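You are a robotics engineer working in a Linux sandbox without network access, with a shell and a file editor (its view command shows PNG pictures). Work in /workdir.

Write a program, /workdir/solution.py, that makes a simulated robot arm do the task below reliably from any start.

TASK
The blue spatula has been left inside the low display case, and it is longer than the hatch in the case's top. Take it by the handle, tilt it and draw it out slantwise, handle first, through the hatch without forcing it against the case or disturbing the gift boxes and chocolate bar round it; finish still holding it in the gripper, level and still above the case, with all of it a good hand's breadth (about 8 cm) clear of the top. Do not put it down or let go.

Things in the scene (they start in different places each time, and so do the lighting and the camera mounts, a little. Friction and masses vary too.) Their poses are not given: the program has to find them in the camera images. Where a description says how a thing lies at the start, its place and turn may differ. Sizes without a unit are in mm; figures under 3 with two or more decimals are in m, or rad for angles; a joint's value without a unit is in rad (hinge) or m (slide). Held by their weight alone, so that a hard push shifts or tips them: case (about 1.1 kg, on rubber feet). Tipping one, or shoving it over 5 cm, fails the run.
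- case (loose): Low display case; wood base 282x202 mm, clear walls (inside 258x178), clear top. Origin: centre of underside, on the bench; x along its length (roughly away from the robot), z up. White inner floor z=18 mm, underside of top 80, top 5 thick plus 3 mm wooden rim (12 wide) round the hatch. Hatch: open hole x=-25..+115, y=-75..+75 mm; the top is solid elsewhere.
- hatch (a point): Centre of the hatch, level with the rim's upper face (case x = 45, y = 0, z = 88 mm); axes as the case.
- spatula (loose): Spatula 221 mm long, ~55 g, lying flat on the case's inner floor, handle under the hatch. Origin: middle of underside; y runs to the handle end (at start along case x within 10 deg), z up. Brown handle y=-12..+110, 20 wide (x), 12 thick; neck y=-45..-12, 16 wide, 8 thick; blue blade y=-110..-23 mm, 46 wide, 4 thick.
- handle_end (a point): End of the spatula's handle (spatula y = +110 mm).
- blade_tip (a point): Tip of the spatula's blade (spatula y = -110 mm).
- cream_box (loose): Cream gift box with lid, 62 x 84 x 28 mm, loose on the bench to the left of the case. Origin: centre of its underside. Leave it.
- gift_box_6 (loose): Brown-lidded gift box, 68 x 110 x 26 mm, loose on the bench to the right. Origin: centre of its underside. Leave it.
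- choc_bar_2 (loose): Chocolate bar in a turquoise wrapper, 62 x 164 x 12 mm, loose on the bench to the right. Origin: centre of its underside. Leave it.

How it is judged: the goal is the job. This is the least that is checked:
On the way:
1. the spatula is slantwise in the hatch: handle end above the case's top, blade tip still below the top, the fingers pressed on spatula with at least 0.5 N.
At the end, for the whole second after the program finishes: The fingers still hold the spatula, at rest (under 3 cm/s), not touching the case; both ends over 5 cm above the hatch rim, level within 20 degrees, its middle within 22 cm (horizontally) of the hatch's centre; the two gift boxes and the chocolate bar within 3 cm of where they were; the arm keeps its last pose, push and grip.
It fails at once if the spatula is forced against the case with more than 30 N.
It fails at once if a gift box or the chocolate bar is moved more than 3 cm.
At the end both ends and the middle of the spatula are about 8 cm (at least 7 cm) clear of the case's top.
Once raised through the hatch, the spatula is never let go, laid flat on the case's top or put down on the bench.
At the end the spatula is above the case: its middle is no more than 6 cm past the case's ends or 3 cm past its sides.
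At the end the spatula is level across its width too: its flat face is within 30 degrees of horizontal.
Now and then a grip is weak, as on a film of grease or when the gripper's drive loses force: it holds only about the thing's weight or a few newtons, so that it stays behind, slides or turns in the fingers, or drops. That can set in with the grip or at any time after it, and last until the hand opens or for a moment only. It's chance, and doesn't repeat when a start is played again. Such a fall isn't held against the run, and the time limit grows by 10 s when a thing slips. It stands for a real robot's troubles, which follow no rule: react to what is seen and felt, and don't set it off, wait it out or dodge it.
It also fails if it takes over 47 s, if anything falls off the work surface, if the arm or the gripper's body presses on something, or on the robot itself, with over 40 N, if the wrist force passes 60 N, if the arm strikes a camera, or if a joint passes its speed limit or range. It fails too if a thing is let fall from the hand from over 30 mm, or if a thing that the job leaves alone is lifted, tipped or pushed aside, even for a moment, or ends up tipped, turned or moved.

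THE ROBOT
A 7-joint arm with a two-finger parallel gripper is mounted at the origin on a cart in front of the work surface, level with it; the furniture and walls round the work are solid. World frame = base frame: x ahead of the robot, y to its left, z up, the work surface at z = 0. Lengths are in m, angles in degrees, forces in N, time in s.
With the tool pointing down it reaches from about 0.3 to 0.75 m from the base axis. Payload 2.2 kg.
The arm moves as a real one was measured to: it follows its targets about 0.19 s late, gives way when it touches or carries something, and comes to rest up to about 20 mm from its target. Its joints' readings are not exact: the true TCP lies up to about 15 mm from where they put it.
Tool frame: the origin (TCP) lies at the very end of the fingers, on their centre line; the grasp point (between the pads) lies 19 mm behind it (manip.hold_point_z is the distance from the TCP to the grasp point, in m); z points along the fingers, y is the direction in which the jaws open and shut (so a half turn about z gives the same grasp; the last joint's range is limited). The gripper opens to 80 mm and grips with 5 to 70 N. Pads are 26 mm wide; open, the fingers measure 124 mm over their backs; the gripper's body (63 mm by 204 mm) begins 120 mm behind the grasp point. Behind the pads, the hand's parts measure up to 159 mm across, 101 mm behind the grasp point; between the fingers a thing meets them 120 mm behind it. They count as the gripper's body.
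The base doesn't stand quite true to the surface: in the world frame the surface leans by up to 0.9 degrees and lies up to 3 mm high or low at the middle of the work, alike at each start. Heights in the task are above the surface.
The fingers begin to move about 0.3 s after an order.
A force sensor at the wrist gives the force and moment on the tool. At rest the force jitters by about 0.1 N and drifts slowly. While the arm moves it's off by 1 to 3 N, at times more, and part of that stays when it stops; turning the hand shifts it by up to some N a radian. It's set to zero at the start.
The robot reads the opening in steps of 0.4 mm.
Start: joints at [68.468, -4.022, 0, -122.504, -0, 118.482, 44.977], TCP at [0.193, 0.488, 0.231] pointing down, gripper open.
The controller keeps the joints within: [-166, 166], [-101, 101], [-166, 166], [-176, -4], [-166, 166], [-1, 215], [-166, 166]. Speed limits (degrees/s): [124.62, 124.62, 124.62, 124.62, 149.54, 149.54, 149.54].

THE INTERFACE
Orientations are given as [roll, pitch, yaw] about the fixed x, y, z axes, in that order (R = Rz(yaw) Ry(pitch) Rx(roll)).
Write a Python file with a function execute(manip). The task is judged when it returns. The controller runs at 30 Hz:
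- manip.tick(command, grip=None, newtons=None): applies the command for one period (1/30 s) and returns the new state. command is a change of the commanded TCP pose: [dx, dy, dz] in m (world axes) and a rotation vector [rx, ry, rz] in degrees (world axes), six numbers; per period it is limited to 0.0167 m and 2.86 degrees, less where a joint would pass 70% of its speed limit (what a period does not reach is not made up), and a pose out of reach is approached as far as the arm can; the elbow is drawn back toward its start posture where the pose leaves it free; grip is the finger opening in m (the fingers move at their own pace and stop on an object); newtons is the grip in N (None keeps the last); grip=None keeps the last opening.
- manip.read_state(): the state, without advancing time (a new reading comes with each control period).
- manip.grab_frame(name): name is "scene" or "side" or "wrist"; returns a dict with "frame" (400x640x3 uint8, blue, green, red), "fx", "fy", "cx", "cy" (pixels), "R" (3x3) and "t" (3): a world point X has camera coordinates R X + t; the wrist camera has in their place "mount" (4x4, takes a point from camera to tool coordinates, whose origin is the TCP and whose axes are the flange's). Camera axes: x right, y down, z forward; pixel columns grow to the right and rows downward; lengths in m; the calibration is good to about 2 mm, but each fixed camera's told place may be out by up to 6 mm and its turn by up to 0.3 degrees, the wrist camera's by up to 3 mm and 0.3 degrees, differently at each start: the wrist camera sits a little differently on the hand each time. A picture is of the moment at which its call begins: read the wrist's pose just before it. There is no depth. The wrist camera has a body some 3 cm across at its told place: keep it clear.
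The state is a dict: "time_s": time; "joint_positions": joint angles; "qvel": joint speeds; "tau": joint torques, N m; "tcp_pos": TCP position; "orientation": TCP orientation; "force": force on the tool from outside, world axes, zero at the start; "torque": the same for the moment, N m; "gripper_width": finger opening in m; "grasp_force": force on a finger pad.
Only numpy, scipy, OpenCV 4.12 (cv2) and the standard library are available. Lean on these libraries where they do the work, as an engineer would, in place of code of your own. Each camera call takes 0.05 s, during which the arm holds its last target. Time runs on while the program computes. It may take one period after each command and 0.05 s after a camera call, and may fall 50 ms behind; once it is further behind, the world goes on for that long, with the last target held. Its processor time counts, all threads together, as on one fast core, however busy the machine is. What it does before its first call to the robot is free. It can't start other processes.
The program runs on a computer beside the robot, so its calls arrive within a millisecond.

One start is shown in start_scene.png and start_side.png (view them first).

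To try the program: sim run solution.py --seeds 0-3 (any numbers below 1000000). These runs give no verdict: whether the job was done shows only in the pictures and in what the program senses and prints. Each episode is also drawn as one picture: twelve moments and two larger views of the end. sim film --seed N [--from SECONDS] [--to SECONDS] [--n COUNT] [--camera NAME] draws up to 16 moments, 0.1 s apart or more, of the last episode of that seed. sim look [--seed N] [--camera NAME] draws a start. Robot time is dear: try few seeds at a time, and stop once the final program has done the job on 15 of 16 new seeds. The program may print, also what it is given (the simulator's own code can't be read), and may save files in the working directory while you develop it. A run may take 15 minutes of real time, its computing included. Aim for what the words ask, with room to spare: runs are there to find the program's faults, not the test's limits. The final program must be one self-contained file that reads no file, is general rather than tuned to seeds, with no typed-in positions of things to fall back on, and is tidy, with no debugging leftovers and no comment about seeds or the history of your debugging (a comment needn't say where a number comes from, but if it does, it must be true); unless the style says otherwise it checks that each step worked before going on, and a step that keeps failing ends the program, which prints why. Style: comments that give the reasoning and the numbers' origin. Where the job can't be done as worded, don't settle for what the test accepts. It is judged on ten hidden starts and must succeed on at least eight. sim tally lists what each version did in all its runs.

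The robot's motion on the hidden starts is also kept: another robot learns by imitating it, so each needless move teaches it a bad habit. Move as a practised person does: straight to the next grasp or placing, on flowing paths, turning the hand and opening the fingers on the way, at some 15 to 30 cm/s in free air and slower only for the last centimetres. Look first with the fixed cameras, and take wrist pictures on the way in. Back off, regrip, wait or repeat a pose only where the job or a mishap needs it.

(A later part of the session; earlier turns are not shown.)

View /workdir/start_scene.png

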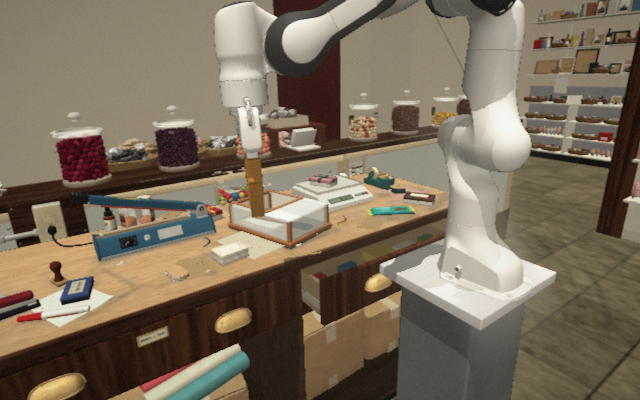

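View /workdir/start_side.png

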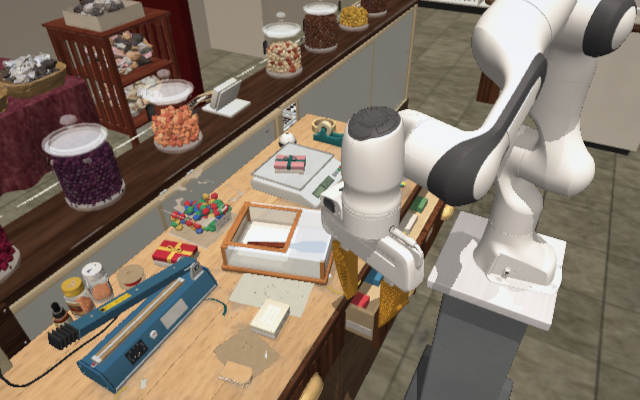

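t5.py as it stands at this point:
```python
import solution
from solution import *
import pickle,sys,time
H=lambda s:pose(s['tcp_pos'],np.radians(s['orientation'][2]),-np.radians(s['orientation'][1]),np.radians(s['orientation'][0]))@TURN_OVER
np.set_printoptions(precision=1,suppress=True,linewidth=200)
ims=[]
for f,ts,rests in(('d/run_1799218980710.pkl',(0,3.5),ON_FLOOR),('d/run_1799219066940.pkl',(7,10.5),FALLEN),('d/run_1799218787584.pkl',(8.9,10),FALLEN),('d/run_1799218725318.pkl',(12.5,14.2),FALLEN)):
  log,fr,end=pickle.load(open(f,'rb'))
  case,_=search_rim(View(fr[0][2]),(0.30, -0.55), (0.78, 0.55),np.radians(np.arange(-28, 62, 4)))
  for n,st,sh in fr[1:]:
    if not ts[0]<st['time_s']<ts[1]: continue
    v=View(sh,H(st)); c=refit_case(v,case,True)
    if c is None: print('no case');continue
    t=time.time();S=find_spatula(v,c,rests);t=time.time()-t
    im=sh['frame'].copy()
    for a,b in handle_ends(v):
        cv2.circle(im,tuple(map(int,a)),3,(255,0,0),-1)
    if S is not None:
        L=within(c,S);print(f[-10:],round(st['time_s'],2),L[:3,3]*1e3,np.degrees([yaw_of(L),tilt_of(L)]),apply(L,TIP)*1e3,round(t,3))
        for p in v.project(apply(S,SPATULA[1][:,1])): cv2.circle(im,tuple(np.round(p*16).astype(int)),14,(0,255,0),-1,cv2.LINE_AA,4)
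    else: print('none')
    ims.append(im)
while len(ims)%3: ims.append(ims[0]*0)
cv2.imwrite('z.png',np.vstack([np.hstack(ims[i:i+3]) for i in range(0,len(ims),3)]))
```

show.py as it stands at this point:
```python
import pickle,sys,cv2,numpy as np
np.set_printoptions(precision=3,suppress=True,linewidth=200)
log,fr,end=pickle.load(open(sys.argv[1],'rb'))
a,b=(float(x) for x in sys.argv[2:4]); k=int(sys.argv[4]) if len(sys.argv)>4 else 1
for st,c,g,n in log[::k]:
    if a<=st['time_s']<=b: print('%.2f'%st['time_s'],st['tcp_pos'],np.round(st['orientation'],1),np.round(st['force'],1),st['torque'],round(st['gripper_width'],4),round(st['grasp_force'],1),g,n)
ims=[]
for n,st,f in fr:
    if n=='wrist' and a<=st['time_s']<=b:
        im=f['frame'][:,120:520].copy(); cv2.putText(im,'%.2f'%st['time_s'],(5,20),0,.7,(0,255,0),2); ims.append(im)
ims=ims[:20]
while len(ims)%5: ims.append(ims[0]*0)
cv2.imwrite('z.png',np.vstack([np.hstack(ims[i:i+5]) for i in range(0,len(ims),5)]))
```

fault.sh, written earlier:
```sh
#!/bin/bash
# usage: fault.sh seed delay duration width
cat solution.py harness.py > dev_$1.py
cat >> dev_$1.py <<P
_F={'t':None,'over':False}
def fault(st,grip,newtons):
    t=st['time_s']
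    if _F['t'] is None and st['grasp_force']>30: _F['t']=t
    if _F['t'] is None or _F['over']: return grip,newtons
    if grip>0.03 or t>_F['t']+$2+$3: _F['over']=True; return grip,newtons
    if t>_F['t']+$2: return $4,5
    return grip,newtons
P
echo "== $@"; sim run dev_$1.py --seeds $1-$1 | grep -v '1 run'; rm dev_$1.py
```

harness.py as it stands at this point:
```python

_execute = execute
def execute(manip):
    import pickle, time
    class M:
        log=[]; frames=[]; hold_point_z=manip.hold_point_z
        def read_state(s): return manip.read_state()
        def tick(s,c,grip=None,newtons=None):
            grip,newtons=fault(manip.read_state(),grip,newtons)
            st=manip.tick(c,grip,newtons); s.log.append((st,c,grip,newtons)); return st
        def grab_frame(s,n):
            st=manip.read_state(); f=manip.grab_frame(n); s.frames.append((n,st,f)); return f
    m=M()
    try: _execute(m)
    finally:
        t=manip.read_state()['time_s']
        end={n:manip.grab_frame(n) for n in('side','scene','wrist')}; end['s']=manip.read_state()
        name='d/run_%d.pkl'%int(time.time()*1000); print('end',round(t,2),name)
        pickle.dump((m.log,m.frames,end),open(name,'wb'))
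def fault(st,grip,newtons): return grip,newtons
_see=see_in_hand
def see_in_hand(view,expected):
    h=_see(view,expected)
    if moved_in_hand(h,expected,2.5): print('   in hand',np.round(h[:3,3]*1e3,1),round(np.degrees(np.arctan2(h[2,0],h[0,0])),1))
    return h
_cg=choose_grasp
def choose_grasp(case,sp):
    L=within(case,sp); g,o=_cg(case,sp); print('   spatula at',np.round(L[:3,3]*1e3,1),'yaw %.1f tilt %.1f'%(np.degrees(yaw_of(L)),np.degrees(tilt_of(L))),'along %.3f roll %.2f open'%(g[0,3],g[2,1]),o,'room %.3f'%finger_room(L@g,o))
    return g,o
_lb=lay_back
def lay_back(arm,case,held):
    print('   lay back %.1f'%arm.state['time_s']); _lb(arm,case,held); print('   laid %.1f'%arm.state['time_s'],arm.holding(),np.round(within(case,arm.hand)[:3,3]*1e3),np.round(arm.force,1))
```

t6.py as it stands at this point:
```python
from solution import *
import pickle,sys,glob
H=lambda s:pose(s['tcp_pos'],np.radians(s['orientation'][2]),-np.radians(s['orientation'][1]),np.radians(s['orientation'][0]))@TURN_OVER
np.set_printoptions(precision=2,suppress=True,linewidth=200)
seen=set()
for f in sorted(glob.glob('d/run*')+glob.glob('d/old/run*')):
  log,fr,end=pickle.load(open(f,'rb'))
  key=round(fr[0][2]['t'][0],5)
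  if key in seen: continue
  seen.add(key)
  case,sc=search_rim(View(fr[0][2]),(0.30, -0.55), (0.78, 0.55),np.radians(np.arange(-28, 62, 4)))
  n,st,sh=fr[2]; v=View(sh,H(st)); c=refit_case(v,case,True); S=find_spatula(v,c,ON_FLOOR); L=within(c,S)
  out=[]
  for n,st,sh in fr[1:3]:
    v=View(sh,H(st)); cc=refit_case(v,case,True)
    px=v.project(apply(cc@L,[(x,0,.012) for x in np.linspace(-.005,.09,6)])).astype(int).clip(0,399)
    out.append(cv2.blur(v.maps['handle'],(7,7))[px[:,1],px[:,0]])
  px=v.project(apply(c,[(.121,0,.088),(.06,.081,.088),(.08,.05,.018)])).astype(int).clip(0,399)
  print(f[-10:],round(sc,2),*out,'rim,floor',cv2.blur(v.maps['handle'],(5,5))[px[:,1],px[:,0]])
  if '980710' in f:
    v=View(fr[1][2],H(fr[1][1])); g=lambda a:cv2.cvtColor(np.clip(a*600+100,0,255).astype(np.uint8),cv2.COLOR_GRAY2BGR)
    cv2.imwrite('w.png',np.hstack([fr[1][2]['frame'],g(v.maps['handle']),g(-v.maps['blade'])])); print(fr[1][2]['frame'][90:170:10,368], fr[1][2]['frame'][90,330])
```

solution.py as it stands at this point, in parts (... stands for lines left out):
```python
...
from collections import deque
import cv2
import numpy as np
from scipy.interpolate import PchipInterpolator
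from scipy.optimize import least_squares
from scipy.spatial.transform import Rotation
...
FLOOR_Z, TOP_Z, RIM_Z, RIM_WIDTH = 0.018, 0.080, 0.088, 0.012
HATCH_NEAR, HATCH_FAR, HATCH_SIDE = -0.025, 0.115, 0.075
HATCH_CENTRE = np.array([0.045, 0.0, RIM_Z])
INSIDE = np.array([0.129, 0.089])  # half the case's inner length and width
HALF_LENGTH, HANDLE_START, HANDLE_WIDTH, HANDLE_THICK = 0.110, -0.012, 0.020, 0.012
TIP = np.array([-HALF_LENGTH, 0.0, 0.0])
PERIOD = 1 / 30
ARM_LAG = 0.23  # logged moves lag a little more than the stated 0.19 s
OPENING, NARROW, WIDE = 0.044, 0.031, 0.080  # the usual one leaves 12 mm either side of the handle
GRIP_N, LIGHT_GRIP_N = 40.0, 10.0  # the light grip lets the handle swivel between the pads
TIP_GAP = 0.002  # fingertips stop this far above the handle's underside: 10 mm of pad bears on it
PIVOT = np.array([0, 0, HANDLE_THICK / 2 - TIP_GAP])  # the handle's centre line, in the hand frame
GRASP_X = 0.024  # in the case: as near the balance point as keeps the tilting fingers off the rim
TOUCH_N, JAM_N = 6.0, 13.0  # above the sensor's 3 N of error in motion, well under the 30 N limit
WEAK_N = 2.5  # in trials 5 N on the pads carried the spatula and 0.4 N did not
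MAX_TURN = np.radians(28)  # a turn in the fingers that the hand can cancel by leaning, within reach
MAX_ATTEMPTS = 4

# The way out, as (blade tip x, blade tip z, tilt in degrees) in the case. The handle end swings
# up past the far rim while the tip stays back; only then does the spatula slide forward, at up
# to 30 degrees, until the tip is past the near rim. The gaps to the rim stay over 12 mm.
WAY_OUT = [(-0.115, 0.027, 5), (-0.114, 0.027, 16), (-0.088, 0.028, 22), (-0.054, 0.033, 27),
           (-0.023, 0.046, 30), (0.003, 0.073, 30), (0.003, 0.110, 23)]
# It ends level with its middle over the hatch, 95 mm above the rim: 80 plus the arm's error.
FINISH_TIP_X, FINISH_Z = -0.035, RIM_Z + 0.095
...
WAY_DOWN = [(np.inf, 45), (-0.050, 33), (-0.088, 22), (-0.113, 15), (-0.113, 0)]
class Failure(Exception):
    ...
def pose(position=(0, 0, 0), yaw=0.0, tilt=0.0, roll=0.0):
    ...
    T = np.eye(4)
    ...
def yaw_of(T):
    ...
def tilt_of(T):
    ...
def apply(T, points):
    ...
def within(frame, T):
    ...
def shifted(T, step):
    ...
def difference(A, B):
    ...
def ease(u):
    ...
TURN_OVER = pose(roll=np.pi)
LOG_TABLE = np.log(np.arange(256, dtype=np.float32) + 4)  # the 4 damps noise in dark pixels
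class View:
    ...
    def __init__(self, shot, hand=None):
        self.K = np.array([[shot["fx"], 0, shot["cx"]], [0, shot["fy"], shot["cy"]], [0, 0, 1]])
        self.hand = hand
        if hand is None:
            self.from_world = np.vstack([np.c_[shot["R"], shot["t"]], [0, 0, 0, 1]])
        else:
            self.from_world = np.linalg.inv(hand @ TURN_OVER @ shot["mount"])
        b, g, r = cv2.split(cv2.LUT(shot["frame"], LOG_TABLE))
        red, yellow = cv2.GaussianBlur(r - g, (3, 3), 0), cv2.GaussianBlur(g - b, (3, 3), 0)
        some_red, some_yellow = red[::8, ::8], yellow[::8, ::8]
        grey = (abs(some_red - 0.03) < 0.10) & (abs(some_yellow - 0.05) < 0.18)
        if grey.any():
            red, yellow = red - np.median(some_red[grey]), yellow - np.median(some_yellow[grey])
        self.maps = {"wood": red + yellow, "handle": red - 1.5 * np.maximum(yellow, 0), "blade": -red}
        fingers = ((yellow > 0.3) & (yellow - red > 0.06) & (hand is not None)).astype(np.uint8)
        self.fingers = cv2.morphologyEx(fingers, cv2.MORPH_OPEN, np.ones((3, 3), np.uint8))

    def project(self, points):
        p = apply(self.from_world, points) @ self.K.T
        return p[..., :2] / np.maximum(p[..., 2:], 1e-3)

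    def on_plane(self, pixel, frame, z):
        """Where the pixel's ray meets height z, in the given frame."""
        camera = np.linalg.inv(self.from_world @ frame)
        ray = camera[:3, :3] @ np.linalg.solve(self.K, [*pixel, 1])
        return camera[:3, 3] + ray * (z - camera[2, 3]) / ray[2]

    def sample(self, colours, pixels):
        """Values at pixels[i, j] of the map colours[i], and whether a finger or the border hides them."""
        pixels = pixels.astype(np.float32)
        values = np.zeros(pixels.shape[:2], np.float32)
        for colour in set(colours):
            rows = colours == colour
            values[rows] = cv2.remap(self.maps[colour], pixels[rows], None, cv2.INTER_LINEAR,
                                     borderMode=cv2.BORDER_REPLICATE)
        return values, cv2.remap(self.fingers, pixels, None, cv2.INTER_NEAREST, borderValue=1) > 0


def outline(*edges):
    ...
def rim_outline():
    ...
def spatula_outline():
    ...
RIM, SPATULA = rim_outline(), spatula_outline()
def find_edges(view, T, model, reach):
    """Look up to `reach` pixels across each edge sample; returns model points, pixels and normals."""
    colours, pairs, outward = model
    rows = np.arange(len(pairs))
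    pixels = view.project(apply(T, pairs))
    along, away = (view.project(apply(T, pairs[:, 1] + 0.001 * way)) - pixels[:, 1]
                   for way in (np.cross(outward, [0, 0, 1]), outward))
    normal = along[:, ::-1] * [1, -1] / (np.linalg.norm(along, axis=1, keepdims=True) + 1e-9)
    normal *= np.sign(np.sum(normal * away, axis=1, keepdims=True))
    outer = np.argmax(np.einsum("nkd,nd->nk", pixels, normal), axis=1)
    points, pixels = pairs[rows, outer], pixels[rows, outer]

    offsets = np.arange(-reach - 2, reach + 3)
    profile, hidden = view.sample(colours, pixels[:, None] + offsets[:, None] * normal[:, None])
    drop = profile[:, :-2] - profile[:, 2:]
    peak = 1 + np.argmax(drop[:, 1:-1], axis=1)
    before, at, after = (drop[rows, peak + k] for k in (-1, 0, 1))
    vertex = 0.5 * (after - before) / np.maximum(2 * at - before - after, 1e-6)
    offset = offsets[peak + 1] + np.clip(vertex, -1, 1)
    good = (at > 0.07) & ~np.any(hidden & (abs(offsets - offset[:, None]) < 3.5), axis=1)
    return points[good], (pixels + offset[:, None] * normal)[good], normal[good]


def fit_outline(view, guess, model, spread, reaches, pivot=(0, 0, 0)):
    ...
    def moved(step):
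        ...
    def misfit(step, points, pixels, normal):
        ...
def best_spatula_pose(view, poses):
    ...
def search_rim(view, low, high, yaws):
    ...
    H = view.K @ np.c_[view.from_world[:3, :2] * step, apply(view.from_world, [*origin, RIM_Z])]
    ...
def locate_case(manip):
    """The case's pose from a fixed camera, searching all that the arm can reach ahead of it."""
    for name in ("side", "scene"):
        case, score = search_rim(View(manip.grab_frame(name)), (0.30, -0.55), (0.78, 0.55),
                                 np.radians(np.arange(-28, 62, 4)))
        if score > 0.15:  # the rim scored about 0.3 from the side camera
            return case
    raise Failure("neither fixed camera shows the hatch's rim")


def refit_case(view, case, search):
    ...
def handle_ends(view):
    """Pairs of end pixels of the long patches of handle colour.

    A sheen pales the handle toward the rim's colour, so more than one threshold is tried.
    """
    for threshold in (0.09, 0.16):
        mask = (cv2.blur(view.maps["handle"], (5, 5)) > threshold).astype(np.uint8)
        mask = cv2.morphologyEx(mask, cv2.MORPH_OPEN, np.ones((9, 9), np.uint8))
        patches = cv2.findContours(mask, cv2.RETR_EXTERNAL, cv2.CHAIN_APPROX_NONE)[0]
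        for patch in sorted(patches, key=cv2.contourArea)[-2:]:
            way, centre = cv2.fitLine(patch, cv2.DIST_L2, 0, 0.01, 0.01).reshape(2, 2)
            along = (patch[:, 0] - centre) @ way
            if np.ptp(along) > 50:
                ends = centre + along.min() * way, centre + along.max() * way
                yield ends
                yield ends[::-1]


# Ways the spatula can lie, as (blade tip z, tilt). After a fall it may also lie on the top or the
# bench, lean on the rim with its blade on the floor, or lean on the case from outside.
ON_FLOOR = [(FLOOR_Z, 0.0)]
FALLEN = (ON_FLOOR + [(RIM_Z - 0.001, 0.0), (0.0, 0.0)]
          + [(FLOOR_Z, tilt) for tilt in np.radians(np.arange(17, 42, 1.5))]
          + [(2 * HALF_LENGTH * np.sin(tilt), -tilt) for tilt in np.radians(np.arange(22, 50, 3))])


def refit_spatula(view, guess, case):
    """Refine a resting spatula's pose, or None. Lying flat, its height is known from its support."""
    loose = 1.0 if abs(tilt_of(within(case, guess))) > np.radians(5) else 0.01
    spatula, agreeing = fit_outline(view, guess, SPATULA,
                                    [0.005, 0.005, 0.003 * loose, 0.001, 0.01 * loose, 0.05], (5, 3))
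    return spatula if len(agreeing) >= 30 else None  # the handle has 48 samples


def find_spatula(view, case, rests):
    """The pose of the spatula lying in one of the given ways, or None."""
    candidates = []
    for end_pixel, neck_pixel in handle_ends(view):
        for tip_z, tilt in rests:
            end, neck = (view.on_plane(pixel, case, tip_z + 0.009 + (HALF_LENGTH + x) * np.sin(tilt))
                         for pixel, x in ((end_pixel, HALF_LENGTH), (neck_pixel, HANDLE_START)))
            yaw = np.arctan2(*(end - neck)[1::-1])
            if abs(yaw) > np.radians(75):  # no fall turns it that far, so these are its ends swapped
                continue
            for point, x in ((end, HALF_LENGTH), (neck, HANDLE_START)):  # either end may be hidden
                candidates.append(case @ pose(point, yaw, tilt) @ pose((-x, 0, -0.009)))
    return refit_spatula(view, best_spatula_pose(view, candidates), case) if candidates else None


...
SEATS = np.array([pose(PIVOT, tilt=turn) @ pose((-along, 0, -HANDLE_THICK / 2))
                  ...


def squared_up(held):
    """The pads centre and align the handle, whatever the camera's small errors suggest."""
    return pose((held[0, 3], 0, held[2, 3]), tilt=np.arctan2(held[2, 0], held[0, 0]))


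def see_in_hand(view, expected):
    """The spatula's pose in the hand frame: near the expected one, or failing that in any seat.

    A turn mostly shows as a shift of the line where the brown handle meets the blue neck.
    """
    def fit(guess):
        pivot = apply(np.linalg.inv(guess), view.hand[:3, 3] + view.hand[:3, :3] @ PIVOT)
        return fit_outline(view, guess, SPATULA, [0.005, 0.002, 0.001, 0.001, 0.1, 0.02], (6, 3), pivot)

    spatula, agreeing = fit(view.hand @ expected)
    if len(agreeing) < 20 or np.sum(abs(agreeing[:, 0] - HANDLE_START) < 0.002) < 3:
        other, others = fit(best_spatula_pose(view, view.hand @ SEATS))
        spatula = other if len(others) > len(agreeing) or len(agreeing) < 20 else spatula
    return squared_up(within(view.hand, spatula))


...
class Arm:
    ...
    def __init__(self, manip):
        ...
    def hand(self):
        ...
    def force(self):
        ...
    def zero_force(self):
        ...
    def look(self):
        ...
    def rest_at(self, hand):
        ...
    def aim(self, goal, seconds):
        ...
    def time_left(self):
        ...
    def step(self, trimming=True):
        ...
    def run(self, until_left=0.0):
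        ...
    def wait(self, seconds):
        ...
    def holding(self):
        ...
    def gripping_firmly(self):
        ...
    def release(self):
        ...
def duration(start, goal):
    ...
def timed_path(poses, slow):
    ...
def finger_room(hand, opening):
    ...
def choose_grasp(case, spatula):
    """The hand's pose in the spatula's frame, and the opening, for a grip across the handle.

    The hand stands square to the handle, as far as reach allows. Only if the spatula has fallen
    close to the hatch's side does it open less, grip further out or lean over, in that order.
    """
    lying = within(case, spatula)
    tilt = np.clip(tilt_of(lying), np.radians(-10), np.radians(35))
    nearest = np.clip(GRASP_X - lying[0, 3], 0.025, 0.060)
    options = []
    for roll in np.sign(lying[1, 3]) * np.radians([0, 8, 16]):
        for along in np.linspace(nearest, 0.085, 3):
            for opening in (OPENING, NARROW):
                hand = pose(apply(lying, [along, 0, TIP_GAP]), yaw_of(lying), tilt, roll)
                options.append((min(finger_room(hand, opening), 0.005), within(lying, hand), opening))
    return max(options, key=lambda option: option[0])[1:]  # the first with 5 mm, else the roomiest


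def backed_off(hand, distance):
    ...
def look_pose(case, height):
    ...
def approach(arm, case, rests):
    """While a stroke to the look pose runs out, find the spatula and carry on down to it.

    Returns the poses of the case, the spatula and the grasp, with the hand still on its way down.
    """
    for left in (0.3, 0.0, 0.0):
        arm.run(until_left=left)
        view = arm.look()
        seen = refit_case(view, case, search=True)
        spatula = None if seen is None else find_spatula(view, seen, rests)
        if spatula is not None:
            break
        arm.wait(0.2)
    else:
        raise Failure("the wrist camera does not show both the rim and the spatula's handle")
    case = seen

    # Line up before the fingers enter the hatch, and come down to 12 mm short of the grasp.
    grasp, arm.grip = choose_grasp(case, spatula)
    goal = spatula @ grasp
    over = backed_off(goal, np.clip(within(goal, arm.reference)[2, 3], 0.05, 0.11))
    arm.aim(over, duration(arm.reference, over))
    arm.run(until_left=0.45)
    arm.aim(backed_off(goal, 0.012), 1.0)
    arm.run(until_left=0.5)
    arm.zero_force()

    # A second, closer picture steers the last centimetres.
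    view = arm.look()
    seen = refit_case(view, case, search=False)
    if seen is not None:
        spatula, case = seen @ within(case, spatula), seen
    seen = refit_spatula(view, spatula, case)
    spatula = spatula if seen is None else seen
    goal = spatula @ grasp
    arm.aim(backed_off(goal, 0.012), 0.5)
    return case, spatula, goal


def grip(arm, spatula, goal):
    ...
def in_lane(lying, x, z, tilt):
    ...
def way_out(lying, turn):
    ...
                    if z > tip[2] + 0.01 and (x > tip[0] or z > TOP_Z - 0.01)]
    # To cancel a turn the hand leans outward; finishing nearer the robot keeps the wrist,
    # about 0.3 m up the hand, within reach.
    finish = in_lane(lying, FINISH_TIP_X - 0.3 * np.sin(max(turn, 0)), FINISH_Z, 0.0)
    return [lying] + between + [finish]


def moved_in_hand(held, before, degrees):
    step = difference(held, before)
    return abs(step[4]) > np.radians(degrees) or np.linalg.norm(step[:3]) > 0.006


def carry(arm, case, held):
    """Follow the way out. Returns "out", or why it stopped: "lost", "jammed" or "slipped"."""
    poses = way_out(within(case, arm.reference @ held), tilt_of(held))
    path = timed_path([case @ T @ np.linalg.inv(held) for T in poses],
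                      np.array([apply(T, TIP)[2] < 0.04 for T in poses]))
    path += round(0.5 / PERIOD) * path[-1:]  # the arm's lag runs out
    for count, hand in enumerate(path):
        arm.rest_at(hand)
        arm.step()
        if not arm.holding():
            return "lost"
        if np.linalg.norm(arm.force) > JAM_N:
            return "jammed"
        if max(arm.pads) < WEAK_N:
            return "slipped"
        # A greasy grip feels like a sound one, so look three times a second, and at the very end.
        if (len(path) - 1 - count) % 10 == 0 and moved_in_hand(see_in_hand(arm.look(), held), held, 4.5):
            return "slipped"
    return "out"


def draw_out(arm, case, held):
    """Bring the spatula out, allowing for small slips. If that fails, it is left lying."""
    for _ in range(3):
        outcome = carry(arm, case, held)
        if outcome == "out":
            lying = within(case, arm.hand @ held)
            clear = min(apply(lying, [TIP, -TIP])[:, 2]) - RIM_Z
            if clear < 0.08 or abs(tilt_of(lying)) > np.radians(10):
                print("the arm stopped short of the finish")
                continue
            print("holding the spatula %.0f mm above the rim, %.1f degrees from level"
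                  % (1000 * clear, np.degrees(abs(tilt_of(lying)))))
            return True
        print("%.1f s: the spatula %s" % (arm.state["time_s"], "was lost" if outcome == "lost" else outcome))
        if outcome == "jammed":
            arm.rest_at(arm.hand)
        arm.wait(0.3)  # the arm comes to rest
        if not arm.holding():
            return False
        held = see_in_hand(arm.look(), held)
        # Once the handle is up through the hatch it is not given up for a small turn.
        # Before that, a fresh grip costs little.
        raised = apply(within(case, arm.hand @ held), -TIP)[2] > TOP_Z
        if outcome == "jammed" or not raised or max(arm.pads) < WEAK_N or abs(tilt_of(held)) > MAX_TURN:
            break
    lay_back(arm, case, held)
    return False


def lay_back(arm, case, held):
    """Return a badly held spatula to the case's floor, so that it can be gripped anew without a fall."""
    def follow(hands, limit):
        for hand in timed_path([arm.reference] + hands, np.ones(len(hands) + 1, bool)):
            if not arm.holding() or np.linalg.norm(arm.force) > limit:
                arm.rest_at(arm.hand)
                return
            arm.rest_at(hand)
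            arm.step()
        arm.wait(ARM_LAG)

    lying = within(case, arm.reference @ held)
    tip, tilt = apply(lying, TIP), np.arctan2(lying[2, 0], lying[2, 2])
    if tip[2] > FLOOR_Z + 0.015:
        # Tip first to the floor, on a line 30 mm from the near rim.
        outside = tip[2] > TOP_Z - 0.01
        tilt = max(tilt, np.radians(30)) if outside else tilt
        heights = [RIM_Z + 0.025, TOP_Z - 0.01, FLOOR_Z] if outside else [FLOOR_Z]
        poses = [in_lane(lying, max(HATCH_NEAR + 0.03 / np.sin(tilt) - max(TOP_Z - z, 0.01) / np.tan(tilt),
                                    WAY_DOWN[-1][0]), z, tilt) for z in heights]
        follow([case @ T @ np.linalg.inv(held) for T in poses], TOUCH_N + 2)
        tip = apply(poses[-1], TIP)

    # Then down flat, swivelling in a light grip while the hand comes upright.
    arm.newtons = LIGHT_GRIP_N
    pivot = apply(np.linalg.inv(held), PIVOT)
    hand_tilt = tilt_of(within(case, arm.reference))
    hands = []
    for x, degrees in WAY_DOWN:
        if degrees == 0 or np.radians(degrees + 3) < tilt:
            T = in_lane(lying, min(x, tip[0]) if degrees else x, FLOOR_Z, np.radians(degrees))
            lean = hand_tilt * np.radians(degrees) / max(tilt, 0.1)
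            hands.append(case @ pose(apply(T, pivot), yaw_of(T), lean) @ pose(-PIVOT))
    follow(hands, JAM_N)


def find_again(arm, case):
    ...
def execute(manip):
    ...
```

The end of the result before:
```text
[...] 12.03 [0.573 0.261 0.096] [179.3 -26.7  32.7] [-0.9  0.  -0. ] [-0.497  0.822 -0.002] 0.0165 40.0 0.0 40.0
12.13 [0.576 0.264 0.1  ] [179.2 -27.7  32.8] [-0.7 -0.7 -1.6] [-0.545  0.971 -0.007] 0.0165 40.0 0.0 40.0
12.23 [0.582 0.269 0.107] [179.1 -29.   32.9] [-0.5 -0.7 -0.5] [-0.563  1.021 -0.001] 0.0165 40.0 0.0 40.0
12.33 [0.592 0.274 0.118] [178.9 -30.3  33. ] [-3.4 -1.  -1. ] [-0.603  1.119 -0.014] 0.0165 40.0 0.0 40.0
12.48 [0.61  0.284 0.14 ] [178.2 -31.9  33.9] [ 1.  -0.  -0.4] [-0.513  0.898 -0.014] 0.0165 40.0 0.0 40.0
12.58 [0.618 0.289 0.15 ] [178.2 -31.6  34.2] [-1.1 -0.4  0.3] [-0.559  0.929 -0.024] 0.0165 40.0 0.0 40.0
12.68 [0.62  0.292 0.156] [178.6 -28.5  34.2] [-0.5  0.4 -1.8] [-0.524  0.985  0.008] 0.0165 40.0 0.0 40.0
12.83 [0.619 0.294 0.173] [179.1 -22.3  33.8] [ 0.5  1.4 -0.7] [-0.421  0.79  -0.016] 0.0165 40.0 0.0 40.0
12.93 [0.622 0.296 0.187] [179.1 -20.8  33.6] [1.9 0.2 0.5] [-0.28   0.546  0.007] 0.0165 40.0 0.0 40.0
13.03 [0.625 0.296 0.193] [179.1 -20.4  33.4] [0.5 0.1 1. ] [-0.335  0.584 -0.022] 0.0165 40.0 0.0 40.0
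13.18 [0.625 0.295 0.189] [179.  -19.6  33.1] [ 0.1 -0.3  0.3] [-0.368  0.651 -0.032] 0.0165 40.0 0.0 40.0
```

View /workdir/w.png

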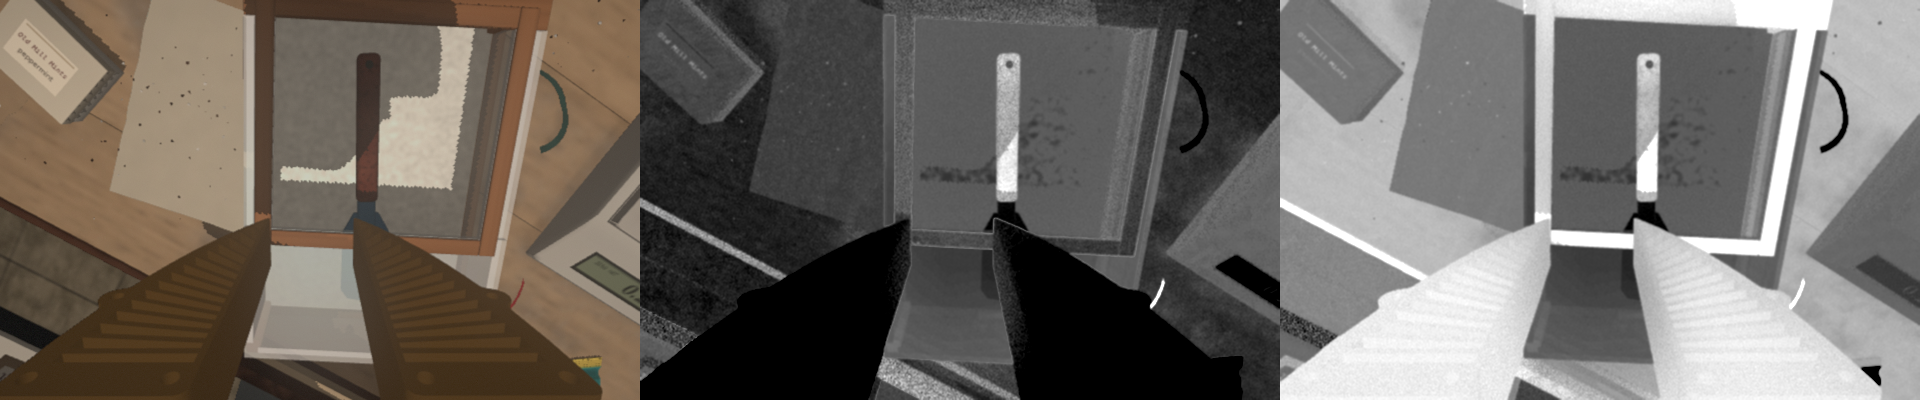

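```bash
cd /workdir; python3 - <<'E'
s=open('solution.py').read()
def rep(a,b):
    global s
    assert s.count(a)==1,a
    s=s.replace(a,b)
rep("(at > 0.07)","(at > 0.05)")
rep('''    for threshold in (0.09, 0.16):
        mask = (cv2.blur(view.maps["handle"], (5, 5)) > threshold).astype(np.uint8)
''','''    smooth = cv2.blur(view.maps["handle"], (5, 5))
    for threshold in (0.05, 0.09, 0.16):  # the handle measured 0.11 to 0.46, the rim and floor up to 0.03
        mask = (smooth > threshold).astype(np.uint8)
        mask = cv2.morphologyEx(mask, cv2.MORPH_CLOSE, np.ones((9, 9), np.uint8))  # fills the hanging hole
''')
rep('''    loose = 1.0 if''','''    slides = [guess @ pose((x, 0, 0)) for x in np.arange(-0.015, 0.016, 0.0015)]
    guess = best_spatula_pose(view, slides)  # a patch of colour gives the line better than the ends
    loose = 1.0 if''')
rep('''                candidates.append(case @ pose(point, yaw, tilt) @ pose((-x, 0, -0.009)))
''','''                lying = pose(point, yaw, tilt) @ pose((-x, 0, -0.009))
                if supported(lying):
                    candidates.append(case @ lying)
''')
rep('''def refit_spatula''','''def supported(lying):
    """Whether there is something at that height under the lower end: floor, top or bench."""
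    low = min(apply(lying, [TIP, -TIP]), key=lambda end: end[2])
    over_case = np.all(abs(low[:2]) < INSIDE + RIM_WIDTH)
    return low[2] > TOP_Z or over_case == (low[2] > FLOOR_Z / 2)


def refit_spatula''')
rep("np.arange(17, 42, 1.5)","np.arange(15, 42, 1.5)")
rep('''def moved_in_hand(held, before, degrees):
    step = difference(held, before)
    return abs(step[4]) > np.radians(degrees) or np.linalg.norm(step[:3]) > 0.006
''','''def moved_in_hand(held, before):
    """More than the camera's scatter (up to 3 degrees), and about what the path's gaps can take."""
    step = difference(held, before)
    return abs(step[4]) > np.radians(5.5) or np.linalg.norm(step[:3]) > 0.008
''')
i=s.index('def carry');j=s.index('def lay_back')
s=s[:i]+'''def carry(arm, case, held):
    """Follow the way out. Returns what went wrong (None if nothing) and the last pose seen in the hand."""
    poses = way_out(within(case, arm.reference @ held), tilt_of(held))
    path = timed_path([case @ T @ np.linalg.inv(held) for T in poses],
                      np.array([apply(T, TIP)[2] < 0.04 for T in poses]))
    path += round(0.5 / PERIOD) * path[-1:]  # the arm's lag runs out
    seen = held
    for count, hand in enumerate(path):
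        arm.rest_at(hand)
        arm.step()
        if not arm.holding():
            return "the spatula is gone", seen
        if max(arm.pads) < WEAK_N:
            return "the grip went weak", seen
        if np.linalg.norm(arm.force) > JAM_N:
            arm.rest_at(arm.hand)
            return JAMMED, seen
        # A greasy grip feels like a sound one, so look every ten periods, and at the very end.
        if (len(path) - 1 - count) % 10 == 0:
            seen = see_in_hand(arm.look(), seen)
            if moved_in_hand(seen, held):
                return "the spatula moved in the fingers", seen
    lying = within(case, arm.hand @ seen)
    clear, tilt = min(apply(lying, [TIP, -TIP])[:, 2]) - RIM_Z, abs(np.degrees(tilt_of(lying)))
    if clear < 0.08 or tilt > 8:
        return "the spatula is not yet high and level", seen
    print("holding the spatula %.0f mm above the rim, %.1f degrees from level" % (1000 * clear, tilt))
    return None, seen


def draw_out(arm, case, held):
    """Bring the spatula out, allowing for small slips. Returns False if it must be gripped anew."""
    for _ in range(3):
        trouble, held = carry(arm, case, held)
        if trouble is None:
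            return True
        print("%.1f s: %s" % (arm.state["time_s"], trouble))
        arm.wait(0.3)  # the arm comes to rest
        if not arm.holding():
            return False
        held = see_in_hand(arm.look(), held)
        # Once the handle is up through the hatch it is not given up for a small turn.
        # Before that, a fresh grip costs little.
        raised = apply(within(case, arm.hand @ held), -TIP)[2] > TOP_Z
        if trouble == JAMMED or not raised or max(arm.pads) < WEAK_N or abs(tilt_of(held)) > MAX_TURN:
            break
    lay_back(arm, case, held)
    return False


'''+s[j:]
rep("MAX_ATTEMPTS = 4\n",'MAX_ATTEMPTS = 4\nJAMMED = "the spatula caught on the case"\n')
open('solution.py','w').write(s)
h=open('harness.py').read()
h=h.replace("if moved_in_hand(h,expected,2.5):","if abs(difference(h,expected)[4])>.04 or np.linalg.norm(difference(h,expected)[:3])>.004:")
open('harness.py','w').write(h)
E
python3 t5.py; cat > t7.py <<'E'
from solution import *
import pickle,glob,cProfile
seen=set()
for f in sorted(glob.glob('d/run*')+glob.glob('d/old/run*')):
  log,fr,end=pickle.load(open(f,'rb'))
  key=round(fr[0][2]['t'][0],5)
  if key in seen: continue
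  seen.add(key); Y=np.radians(np.arange(-28, 62, 4))
  v=View(fr[0][2]);case,sc=search_rim(v,(0.30, -0.55), (0.78, 0.55),Y);c=apply(case,HATCH_CENTRE)
  o=[search_rim(v,a,b,Y)[1] for a,b in(((.3,-.55),(.78,c[1]-.03)),((.3,c[1]+.03),(.78,.55)),((.3,-.55),(c[0]-.03,.55)),((c[0]+.03,-.55),(.78,.55)))]
  print(np.round(c,3),round(np.degrees(yaw_of(case))),round(sc,2),round(max(o),2))
E
python3 t7.py
sed 's/^cat >> dev_$1.py <<P/sed -i "s,0.025\\, 0.060),0.075\\, 0.076)," dev_$1.py; cat >> dev_$1.py <<P/' fault.sh > fault2.sh; chmod +x fault2.sh; ./fault2.sh 16 3.0 0.7 0.0
```

```text
980710.pkl 2.05 [-6.1  1.4 18. ] [ 3.9 -0. ] [-115.9   -6.1   18. ] 0.019
980710.pkl 2.77 [-6.1  1.  18. ] [4. 0.] [-115.8   -6.6   18. ] 0.016
no case
066940.pkl 8.82 [12.6  6.1 50. ] [ 5.9 18. ] [-91.5  -4.6  16.1] 0.055
066940.pkl 9.53 [12.6  6.1 49.9] [ 6.  16.6] [-92.2  -5.   18.6] 0.069
none
725318.pkl 13.15 [71.  12.6 87. ] [ 3.6 -0. ] [-38.8   5.6  87. ] 0.042
725318.pkl 13.87 [70.9 12.6 87. ] [ 3.7 -0. ] [-38.9   5.5  87. ] 0.045
[0.56  0.226 0.088] 32 0.33 0.22
[0.568 0.262 0.088] 8 0.31 0.18
[0.54  0.23  0.088] -4 0.31 0.2
[0.532 0.222 0.088] 8 0.26 0.17
[0.532 0.306 0.088] 28 0.33 0.25
[0.556 0.262 0.088] 4 0.32 0.18
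[0.568 0.218 0.088] -4 0.29 0.16
[0.56  0.206 0.088] 24 0.25 0.17
[0.536 0.266 0.088] 28 0.3 0.17
[0.552 0.25  0.088] 8 0.21 0.09
[0.528 0.31  0.088] -4 0.25 0.14
[0.556 0.246 0.088] 0 0.34 0.2
[0.576 0.266 0.088] 4 0.36 0.21
[0.556 0.246 0.088] 28 0.33 0.24
[0.552 0.25  0.088] 24 0.33 0.22
== 16 3.0 0.7 0.0
seed 16: ran (16.32 s)
  peaks (forces smoothed over 0.04 s; joint_speed as a share of its limit): {'wrist_N': 3.58, 'joint_speed': 0.21}
  printed:
       spatula at [ -6.3 -11.7  18. ] yaw 6.6 tilt -0.0 along 0.075 roll 0.00 open 0.044 room 0.024
       in hand [-88.6   0.  -14.3] 7.8
    4.8 s: the spatula moved in the fingers
       lay back 5.1
       laid 5.9 True [78. -4. 24.] [-0.2 -0.5 -1. ]
       spatula at [-11.5 -14.6  18. ] yaw 7.2 tilt 0.0 along 0.075 roll 0.00 open 0.044 room 0.022
       in hand [-76.1   0.   -4.3] 1.7
    7.5 s: the spatula moved in the fingers
       in hand [-72.8   0.   -0.4] -1.3
       lay back 7.8
       laid 8.6 True [64. -6. 26.] [-0.2 -0.4 -0.3]
       spatula at [ -5.8 -14.5  18. ] yaw 7.3 tilt 0.0 along 0.075 roll -0.00 open 0.044 room 0.022
       in hand [-82.5   0.  -13.9] 8.0
    11.0 s: the spatula moved in the fingers
       lay back 11.4
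       laid 12.2 True [72. -7. 24.] [-0.2 -0.4 -0.7]
       spatula at [ -8.2 -16.   18. ] yaw 7.0 tilt 0.0 along 0.075 roll 0.00 open 0.044 room 0.020
       in hand [-79.1   0.  -14.3] 8.6
    13.7 s: the spatula moved in the fingers
       lay back 14.1
       laid 14.9 True [68. -8. 26.] [-0.2 -0.6 -0.6]
    giving up: the spatula was not brought out in 4 attempts
    end 14.87 d/run_1799219263363.pkl
seed 16 drawn, picture: /workdir/pics/film_35_16.png
```

```bash
cd /workdir; python3 show.py d/run_1799219263363.pkl 4 8 10
```

View /workdir/z.png

```text
4.18 [0.626 0.285 0.031] [-179.9   -1.3   14.8] [-0.4 -0.6  1. ] [-0.085  0.138 -0.001] 0.0161 40.0 0.0 40.0
4.57 [0.631 0.287 0.032] [-179.9   -2.2   15.2] [-0.1 -0.3 -0.3] [-0.05   0.236 -0.012] 0.0161 40.0 0.0 40.0
4.95 [0.637 0.287 0.052] [-179.9   -6.8   16.1] [ 0.3 -0.8 -0.1] [-0.039  0.182 -0.01 ] 0.0161 40.0 0.0 40.0
5.33 [0.626 0.282 0.06 ] [179.9  -7.1  16.2] [-0.9  0.1 -0.6] [-0.067  0.283 -0.   ] 0.0169 10.0 0.0 10.0
5.67 [0.624 0.282 0.049] [179.6  -4.5  15.9] [-1.1 -0.2  0. ] [-0.035  0.273 -0.011] 0.0169 10.0 0.0 10.0
6.00 [0.638 0.284 0.031] [179.4  -2.6  15.7] [-3.3 -0.   9.7] [-0.357  1.225  0.013] 0.0161 40.0 0.044 40.0
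6.33 [0.639 0.286 0.032] [179.6  -2.7  15.7] [-0.2 -0.2  0.2] [0.02  0.141 0.001] 0.0253 0.0 0.044 40.0
6.72 [0.639 0.286 0.032] [179.7  -2.7  15.6] [-0.5  0.  -0.1] [ 0.009  0.128 -0.014] 0.044 0.0 0.0 40.0
7.05 [0.634 0.286 0.028] [179.8  -2.2  15.7] [ 0.   0.2 -0.3] [ 0.011  0.088 -0.002] 0.0283 0.0 0.0 40.0
7.38 [0.627 0.283 0.027] [179.7  -1.6  15.7] [ 0.2 -0.2 -0.6] [ 0.03   0.001 -0.002] 0.0165 40.0 0.0 40.0
7.77 [0.626 0.282 0.036] [179.5  -2.1  15.8] [ 0.1 -0.5 -1. ] [ 0.038  0.055 -0.01 ] 0.0165 40.0 0.0 40.0
```

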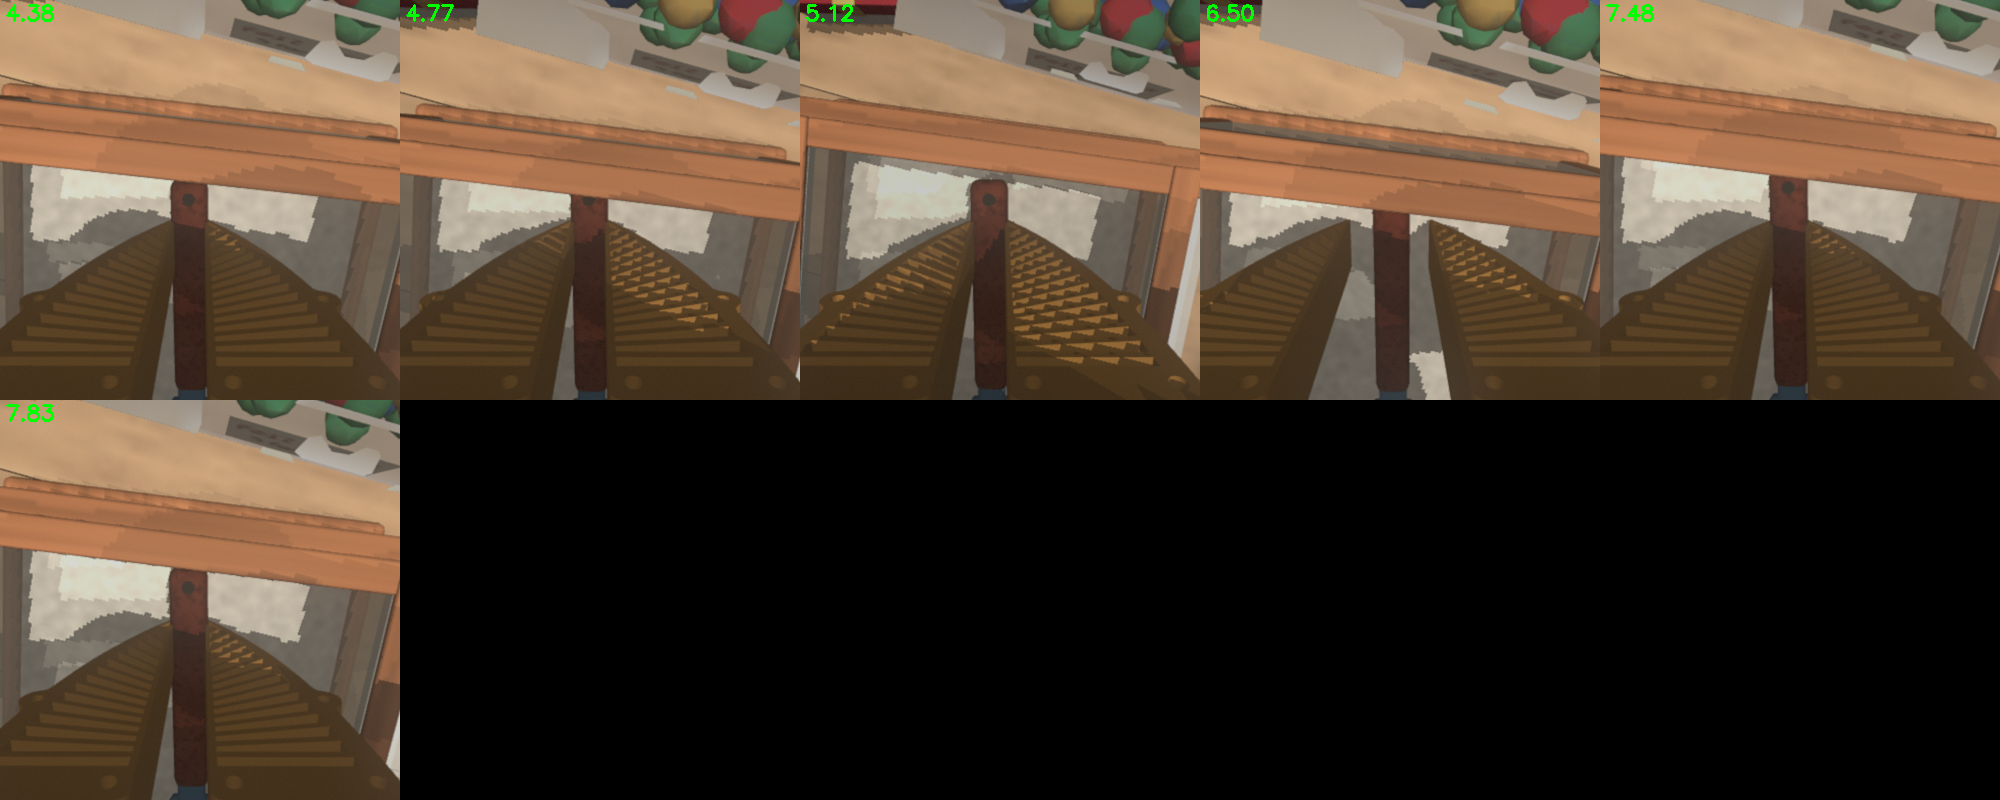

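```bash
cd /workdir; python3 - <<'E'
s=open('solution.py').read()
def rep(a,b,n=1):
    global s
    assert s.count(a)==n,a
    s=s.replace(a,b)
rep("self.fingers = cv2.morph","self.hidden = cv2.morph")
rep("cv2.remap(self.fingers,","cv2.remap(self.hidden,")
rep('''    def on_plane(''','''    def hide(self, corners):
        """Ignore the part of the picture that a solid with these corners covers."""
        cv2.fillConvexPoly(self.hidden, cv2.convexHull(self.project(corners).astype(np.int32)), 1)

    def on_plane(''')
rep("and whether a finger or the border hides them","and whether they are hidden or off the picture")
rep("def see_in_hand(view, expected):","def see_in_hand(view, case, expected):")
rep('''    spatula, agreeing = fit(view.hand @ expected)
    if len(agreeing) < 20 or''','''    if apply(within(case, view.hand @ expected), -TIP)[2] < TOP_Z:  # the far rim may cut off the handle
        view.hide(apply(case, [(x, y, z) for x in (HATCH_FAR - 0.002, INSIDE[0] + RIM_WIDTH)
                               for y in (-HATCH_SIDE, HATCH_SIDE) for z in (TOP_Z, RIM_Z)]))
    spatula, agreeing = fit(view.hand @ expected)
    if len(agreeing) < 16 or''')
rep("if len(others) > len(agreeing) or len(agreeing) < 20 else","if len(others) > len(agreeing) or len(agreeing) < 16 else")
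rep("see_in_hand(arm.look(), seen)","see_in_hand(arm.look(), case, seen)")
rep("see_in_hand(arm.look(), held)","see_in_hand(arm.look(), case, held)")
rep('''    nearest = np.clip(GRASP_X - lying[0, 3], 0.025, 0.060)
''','''    farthest = 0.058  # any further out, and the neck leaves the wrist camera's view
    nearest = np.clip(GRASP_X - lying[0, 3], 0.025, farthest)
''')
rep("np.linspace(nearest, 0.085, 3)","(nearest, farthest)")
rep('''    for left in (0.3, 0.0, 0.0):
        arm.run(until_left=left)
        view''','''    arm.run(until_left=0.3)
    for next_try in (-0.04, 0.06, None):
        view''')
rep('''            break
        arm.wait(0.2)
    else:
        raise Failure("the wrist camera does not show both the rim and the spatula's handle")
''','''            break
        if next_try is None:
            raise Failure("the wrist camera does not show both the rim and the spatula's handle")
        # A finger or the picture's edge may be in the way: look from nearer, then from further out.
        elsewhere = look_pose(case, 0.11) @ pose((next_try, 0, 0))
        arm.aim(elsewhere, duration(arm.reference, elsewhere))
        arm.run()
        arm.wait(ARM_LAG)
''')
rep("if len(agreeing) >= 30 else","if len(agreeing) >= 26 else")
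rep("if score > 0.15:  # the rim scored about 0.3 from the side camera","if score > 0.15:  # the rim scored 0.21 to 0.36 from the side camera")
open('solution.py','w').write(s)
h=open('harness.py').read()
h=h.replace("def see_in_hand(view,expected):\n    h=_see(view,expected)","def see_in_hand(view,case,expected):\n    h=_see(view,case,expected)")
open('harness.py','w').write(h)
E
sed 's/^cat >> dev_$1.py <<P/sed -i "s,0.025\\, farthest),0.057\\, farthest)," dev_$1.py; cat >> dev_$1.py <<P/' fault.sh > fault2.sh;  ./fault2.sh 16 2.8 0.7 0.0186;  f=$(ls d/run* | tail -1); python3 show.py $f 6.8 13 5
```

View /workdir/z.png

```text
== 16 2.8 0.7 0.0186
seed 16: ran (25.37 s)
  peaks (forces smoothed over 0.04 s; joint_speed as a share of its limit): {'wrist_N': 17.44, 'joint_speed': 0.63}
  printed:
       spatula at [ -6.3 -11.7  18. ] yaw 6.6 tilt -0.0 along 0.057 roll 0.00 open 0.044 room 0.022
       in hand [-60.3   0.   -9. ] 5.5
       in hand [-58.1   0.  -14.2] 10.7
    7.4 s: the spatula moved in the fingers
       in hand [ -8.    0.  -28.2] 64.0
       lay back 7.8
       laid 11.8 True [ 31. -10.  24.] [5.4 0.8 0.1]
       spatula at [-29.9 -16.   18. ] yaw 6.0 tilt 0.0 along 0.057 roll 0.00 open 0.044 room 0.017
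       in hand [-39.9   0.  -32.5] 36.0
    14.2 s: the spatula moved in the fingers
       in hand [-33.9   0.  -35.6] 42.5
       lay back 14.6
       laid 16.6 True [59. -6. 72.] [-0.9 -0.8 13.2]
       spatula at [22.6 -8.9 59.5] yaw 5.8 tilt 22.7 along 0.057 roll 0.00 open 0.044 room 0.043
       in hand [-56.8   0.    2.5] -5.8
    22.4 s: the spatula moved in the fingers
       in hand [-52.4   0.    8.6] -12.2
       in hand [-55.4   0.    4.2] -7.3
    holding the spatula 85 mm above the rim, 2.7 degrees from level
    end 23.92 d/run_1799219411178.pkl
seed 16 drawn, picture: /workdir/pics/film_36_16.png
6.87 [0.685 0.299 0.176] [179.7 -32.6  14.8] [ 0.1 -0.2 -1. ] [-0.189  1.036 -0.01 ] 0.0161 40.0 0.0 40.0
7.03 [0.69  0.298 0.187] [179.2 -27.2  14.3] [-0.4  0.6 -2.6] [-0.193  1.023 -0.027] 0.0176 5.0 0.0186 5
7.25 [0.694 0.298 0.204] [179.1 -19.6  14.3] [-0.3 -0.8 -0.3] [-0.075  0.552  0.001] 0.0176 5.0 0.0186 5
7.42 [0.686 0.296 0.205] [178.9 -11.6  14.4] [-0.3 -0.4 -0.5] [-0.045  0.465 -0.001] 0.0188 1.5 0.0186 5
7.63 [0.687 0.298 0.202] [178.9  -5.1  14.6] [ 0.1  0.4 -0.2] [ 0.004  0.241 -0.008] 0.0188 1.2 0.0186 5
7.85 [0.694 0.302 0.193] [179.1  -4.   14.8] [ 0.1 -0.5 -0.9] [-0.008  0.242 -0.007] 0.0188 1.1 0.0 40.0
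8.02 [0.695 0.303 0.192] [179.2  -3.7  15. ] [-0.2 -0.4 -0.6] [-0.054  0.217 -0.008] 0.0165 17.1 0.0 40.0
8.18 [0.695 0.304 0.192] [179.4  -3.6  15. ] [ 0.2 -0.2  0.1] [-0.012  0.159  0.005] 0.0157 39.9 0.0 40.0
8.35 [0.686 0.302 0.188] [179.4  -2.8  15.1] [ 0.1 -0.4  0.6] [-0.014  0.071 -0.024] 0.0157 39.9 0.0 40.0
8.52 [0.674 0.299 0.186] [179.6  -2.7  15.2] [0.6 0.1 2. ] [ 0.04   0.01  -0.007] 0.0157 39.9 0.0 40.0
8.68 [0.657 0.295 0.183] [179.9  -2.7  15.4] [1.2 0.1 2.6] [ 0.035  0.048 -0.027] 0.0157 39.9 0.0 40.0
8.85 [0.639 0.29  0.178] [-179.8   -2.6   15.5] [ 1.2 -0.4  2.6] [ 0.021  0.071 -0.024] 0.0157 39.9 0.0 40.0
9.02 [0.619 0.284 0.169] [-179.7   -2.4   15.7] [1.7 1.1 2.7] [ 0.007  0.115 -0.005] 0.0153 39.9 0.0 40.0
9.18 [0.601 0.279 0.161] [-179.6   -2.2   15.9] [-0.6  0.5  1.3] [-0.027  0.199 -0.022] 0.0153 39.9 0.0 40.0
9.35 [0.591 0.276 0.158] [-179.5   -2.4   16. ] [2.3 0.7 1.2] [ 0.135 -0.619 -0.026] 0.0153 39.9 0.0 40.0
9.52 [0.591 0.276 0.158] [-179.4   -3.3   16. ] [3.2 0.4 0.7] [ 0.112 -0.963 -0.075] 0.0169 9.9 0.0 10.0
9.68 [0.591 0.276 0.158] [-179.4   -3.6   15.8] [2.8 1.  1. ] [ 0.273 -0.864 -0.048] 0.0169 9.9 0.0 10.0
9.85 [0.591 0.276 0.158] [-179.5   -3.7   15.6] [1.8 0.4 0.9] [ 0.21  -0.495 -0.045] 0.0169 9.9 0.0 10.0
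10.02 [0.595 0.277 0.153] [-179.6   -3.5   15.6] [-0.7 -0.2  0.6] [-0.042  0.192 -0.014] 0.0169 9.9 0.0 10.0
10.18 [0.604 0.281 0.142] [-179.7   -3.3   15.6] [-0.3  0.4 -0.2] [-0.007  0.131 -0.005] 0.0169 10.0 0.0 10.0
10.35 [0.612 0.284 0.129] [-179.9   -2.8   15.6] [ 0.   0.7 -0.1] [ 0.026  0.086 -0.025] 0.0169 10.0 0.0 10.0
10.52 [0.611 0.282 0.114] [179.9  -1.7  15.5] [-0.   0.1 -0.7] [ 0.006  0.123 -0.013] 0.0169 10.0 0.0 10.0
10.68 [0.609 0.281 0.102] [179.7  -1.2  15.4] [ 0.8  0.2 -0.1] [ 0.027  0.074 -0.022] 0.0169 10.0 0.0 10.0
10.85 [0.605 0.279 0.091] [179.7  -1.2  15.2] [-0.1  0.4  1.1] [ 0.037  0.083 -0.01 ] 0.0169 10.0 0.0 10.0
11.02 [0.598 0.275 0.076] [179.6  -1.2  15.1] [ 0.2 -0.4 -0.8] [ 0.043  0.072 -0.016] 0.0169 10.0 0.0 10.0
11.18 [0.594 0.273 0.065] [179.6  -2.   15.1] [3.3 1.4 0.9] [ 0.326 -1.086  0.001] 0.0169 10.0 0.0 10.0
11.35 [0.595 0.273 0.06 ] [179.7  -2.9  15.1] [5.7 2.2 0.5] [ 0.446 -1.595 -0.032] 0.0169 10.0 0.0 10.0
11.52 [0.594 0.273 0.054] [179.8  -3.1  15.1] [5.6 1.9 0.7] [ 0.437 -1.417 -0.03 ] 0.0169 10.0 0.0 10.0
11.68 [0.592 0.272 0.042] [179.7  -2.6  15.1] [ 4.8  1.6 -0.2] [ 0.459 -1.368 -0.068] 0.0169 10.0 0.0 10.0
11.85 [0.589 0.271 0.034] [179.6  -2.1  15.1] [5.  1.3 0.3] [ 0.445 -1.327 -0.052] 0.0169 10.0 0.0 10.0
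12.02 [0.589 0.271 0.032] [179.5  -2.   15.1] [3.2 1.3 3. ] [ 0.308 -0.886 -0.045] 0.0157 40.0 0.044 40.0
12.18 [0.589 0.271 0.032] [179.5  -2.   15.1] [3.  1.4 1.9] [ 0.368 -0.872 -0.056] 0.0169 7.5 0.044 40.0
12.35 [0.585 0.27  0.029] [179.5  -1.6  15.1] [-1.1  0.3  0.4] [ 0.028  0.121 -0.004] 0.0314 0.0 0.044 40.0
12.57 [0.583 0.269 0.028] [179.5  -1.3  15.2] [-0.1 -0.1  0.1] [ 0.014  0.106 -0.005] 0.0437 0.0 0.0 40.0
12.73 [0.583 0.269 0.028] [179.5  -1.3  15.1] [-0.1 -0.2  0. ] [0.019 0.088 0.   ] 0.044 0.0 0.0 40.0
12.90 [0.583 0.269 0.028] [179.5  -1.3  15. ] [-0.2  0.2  0. ] [0.033 0.071 0.013] 0.0379 0.0 0.0 40.0
```

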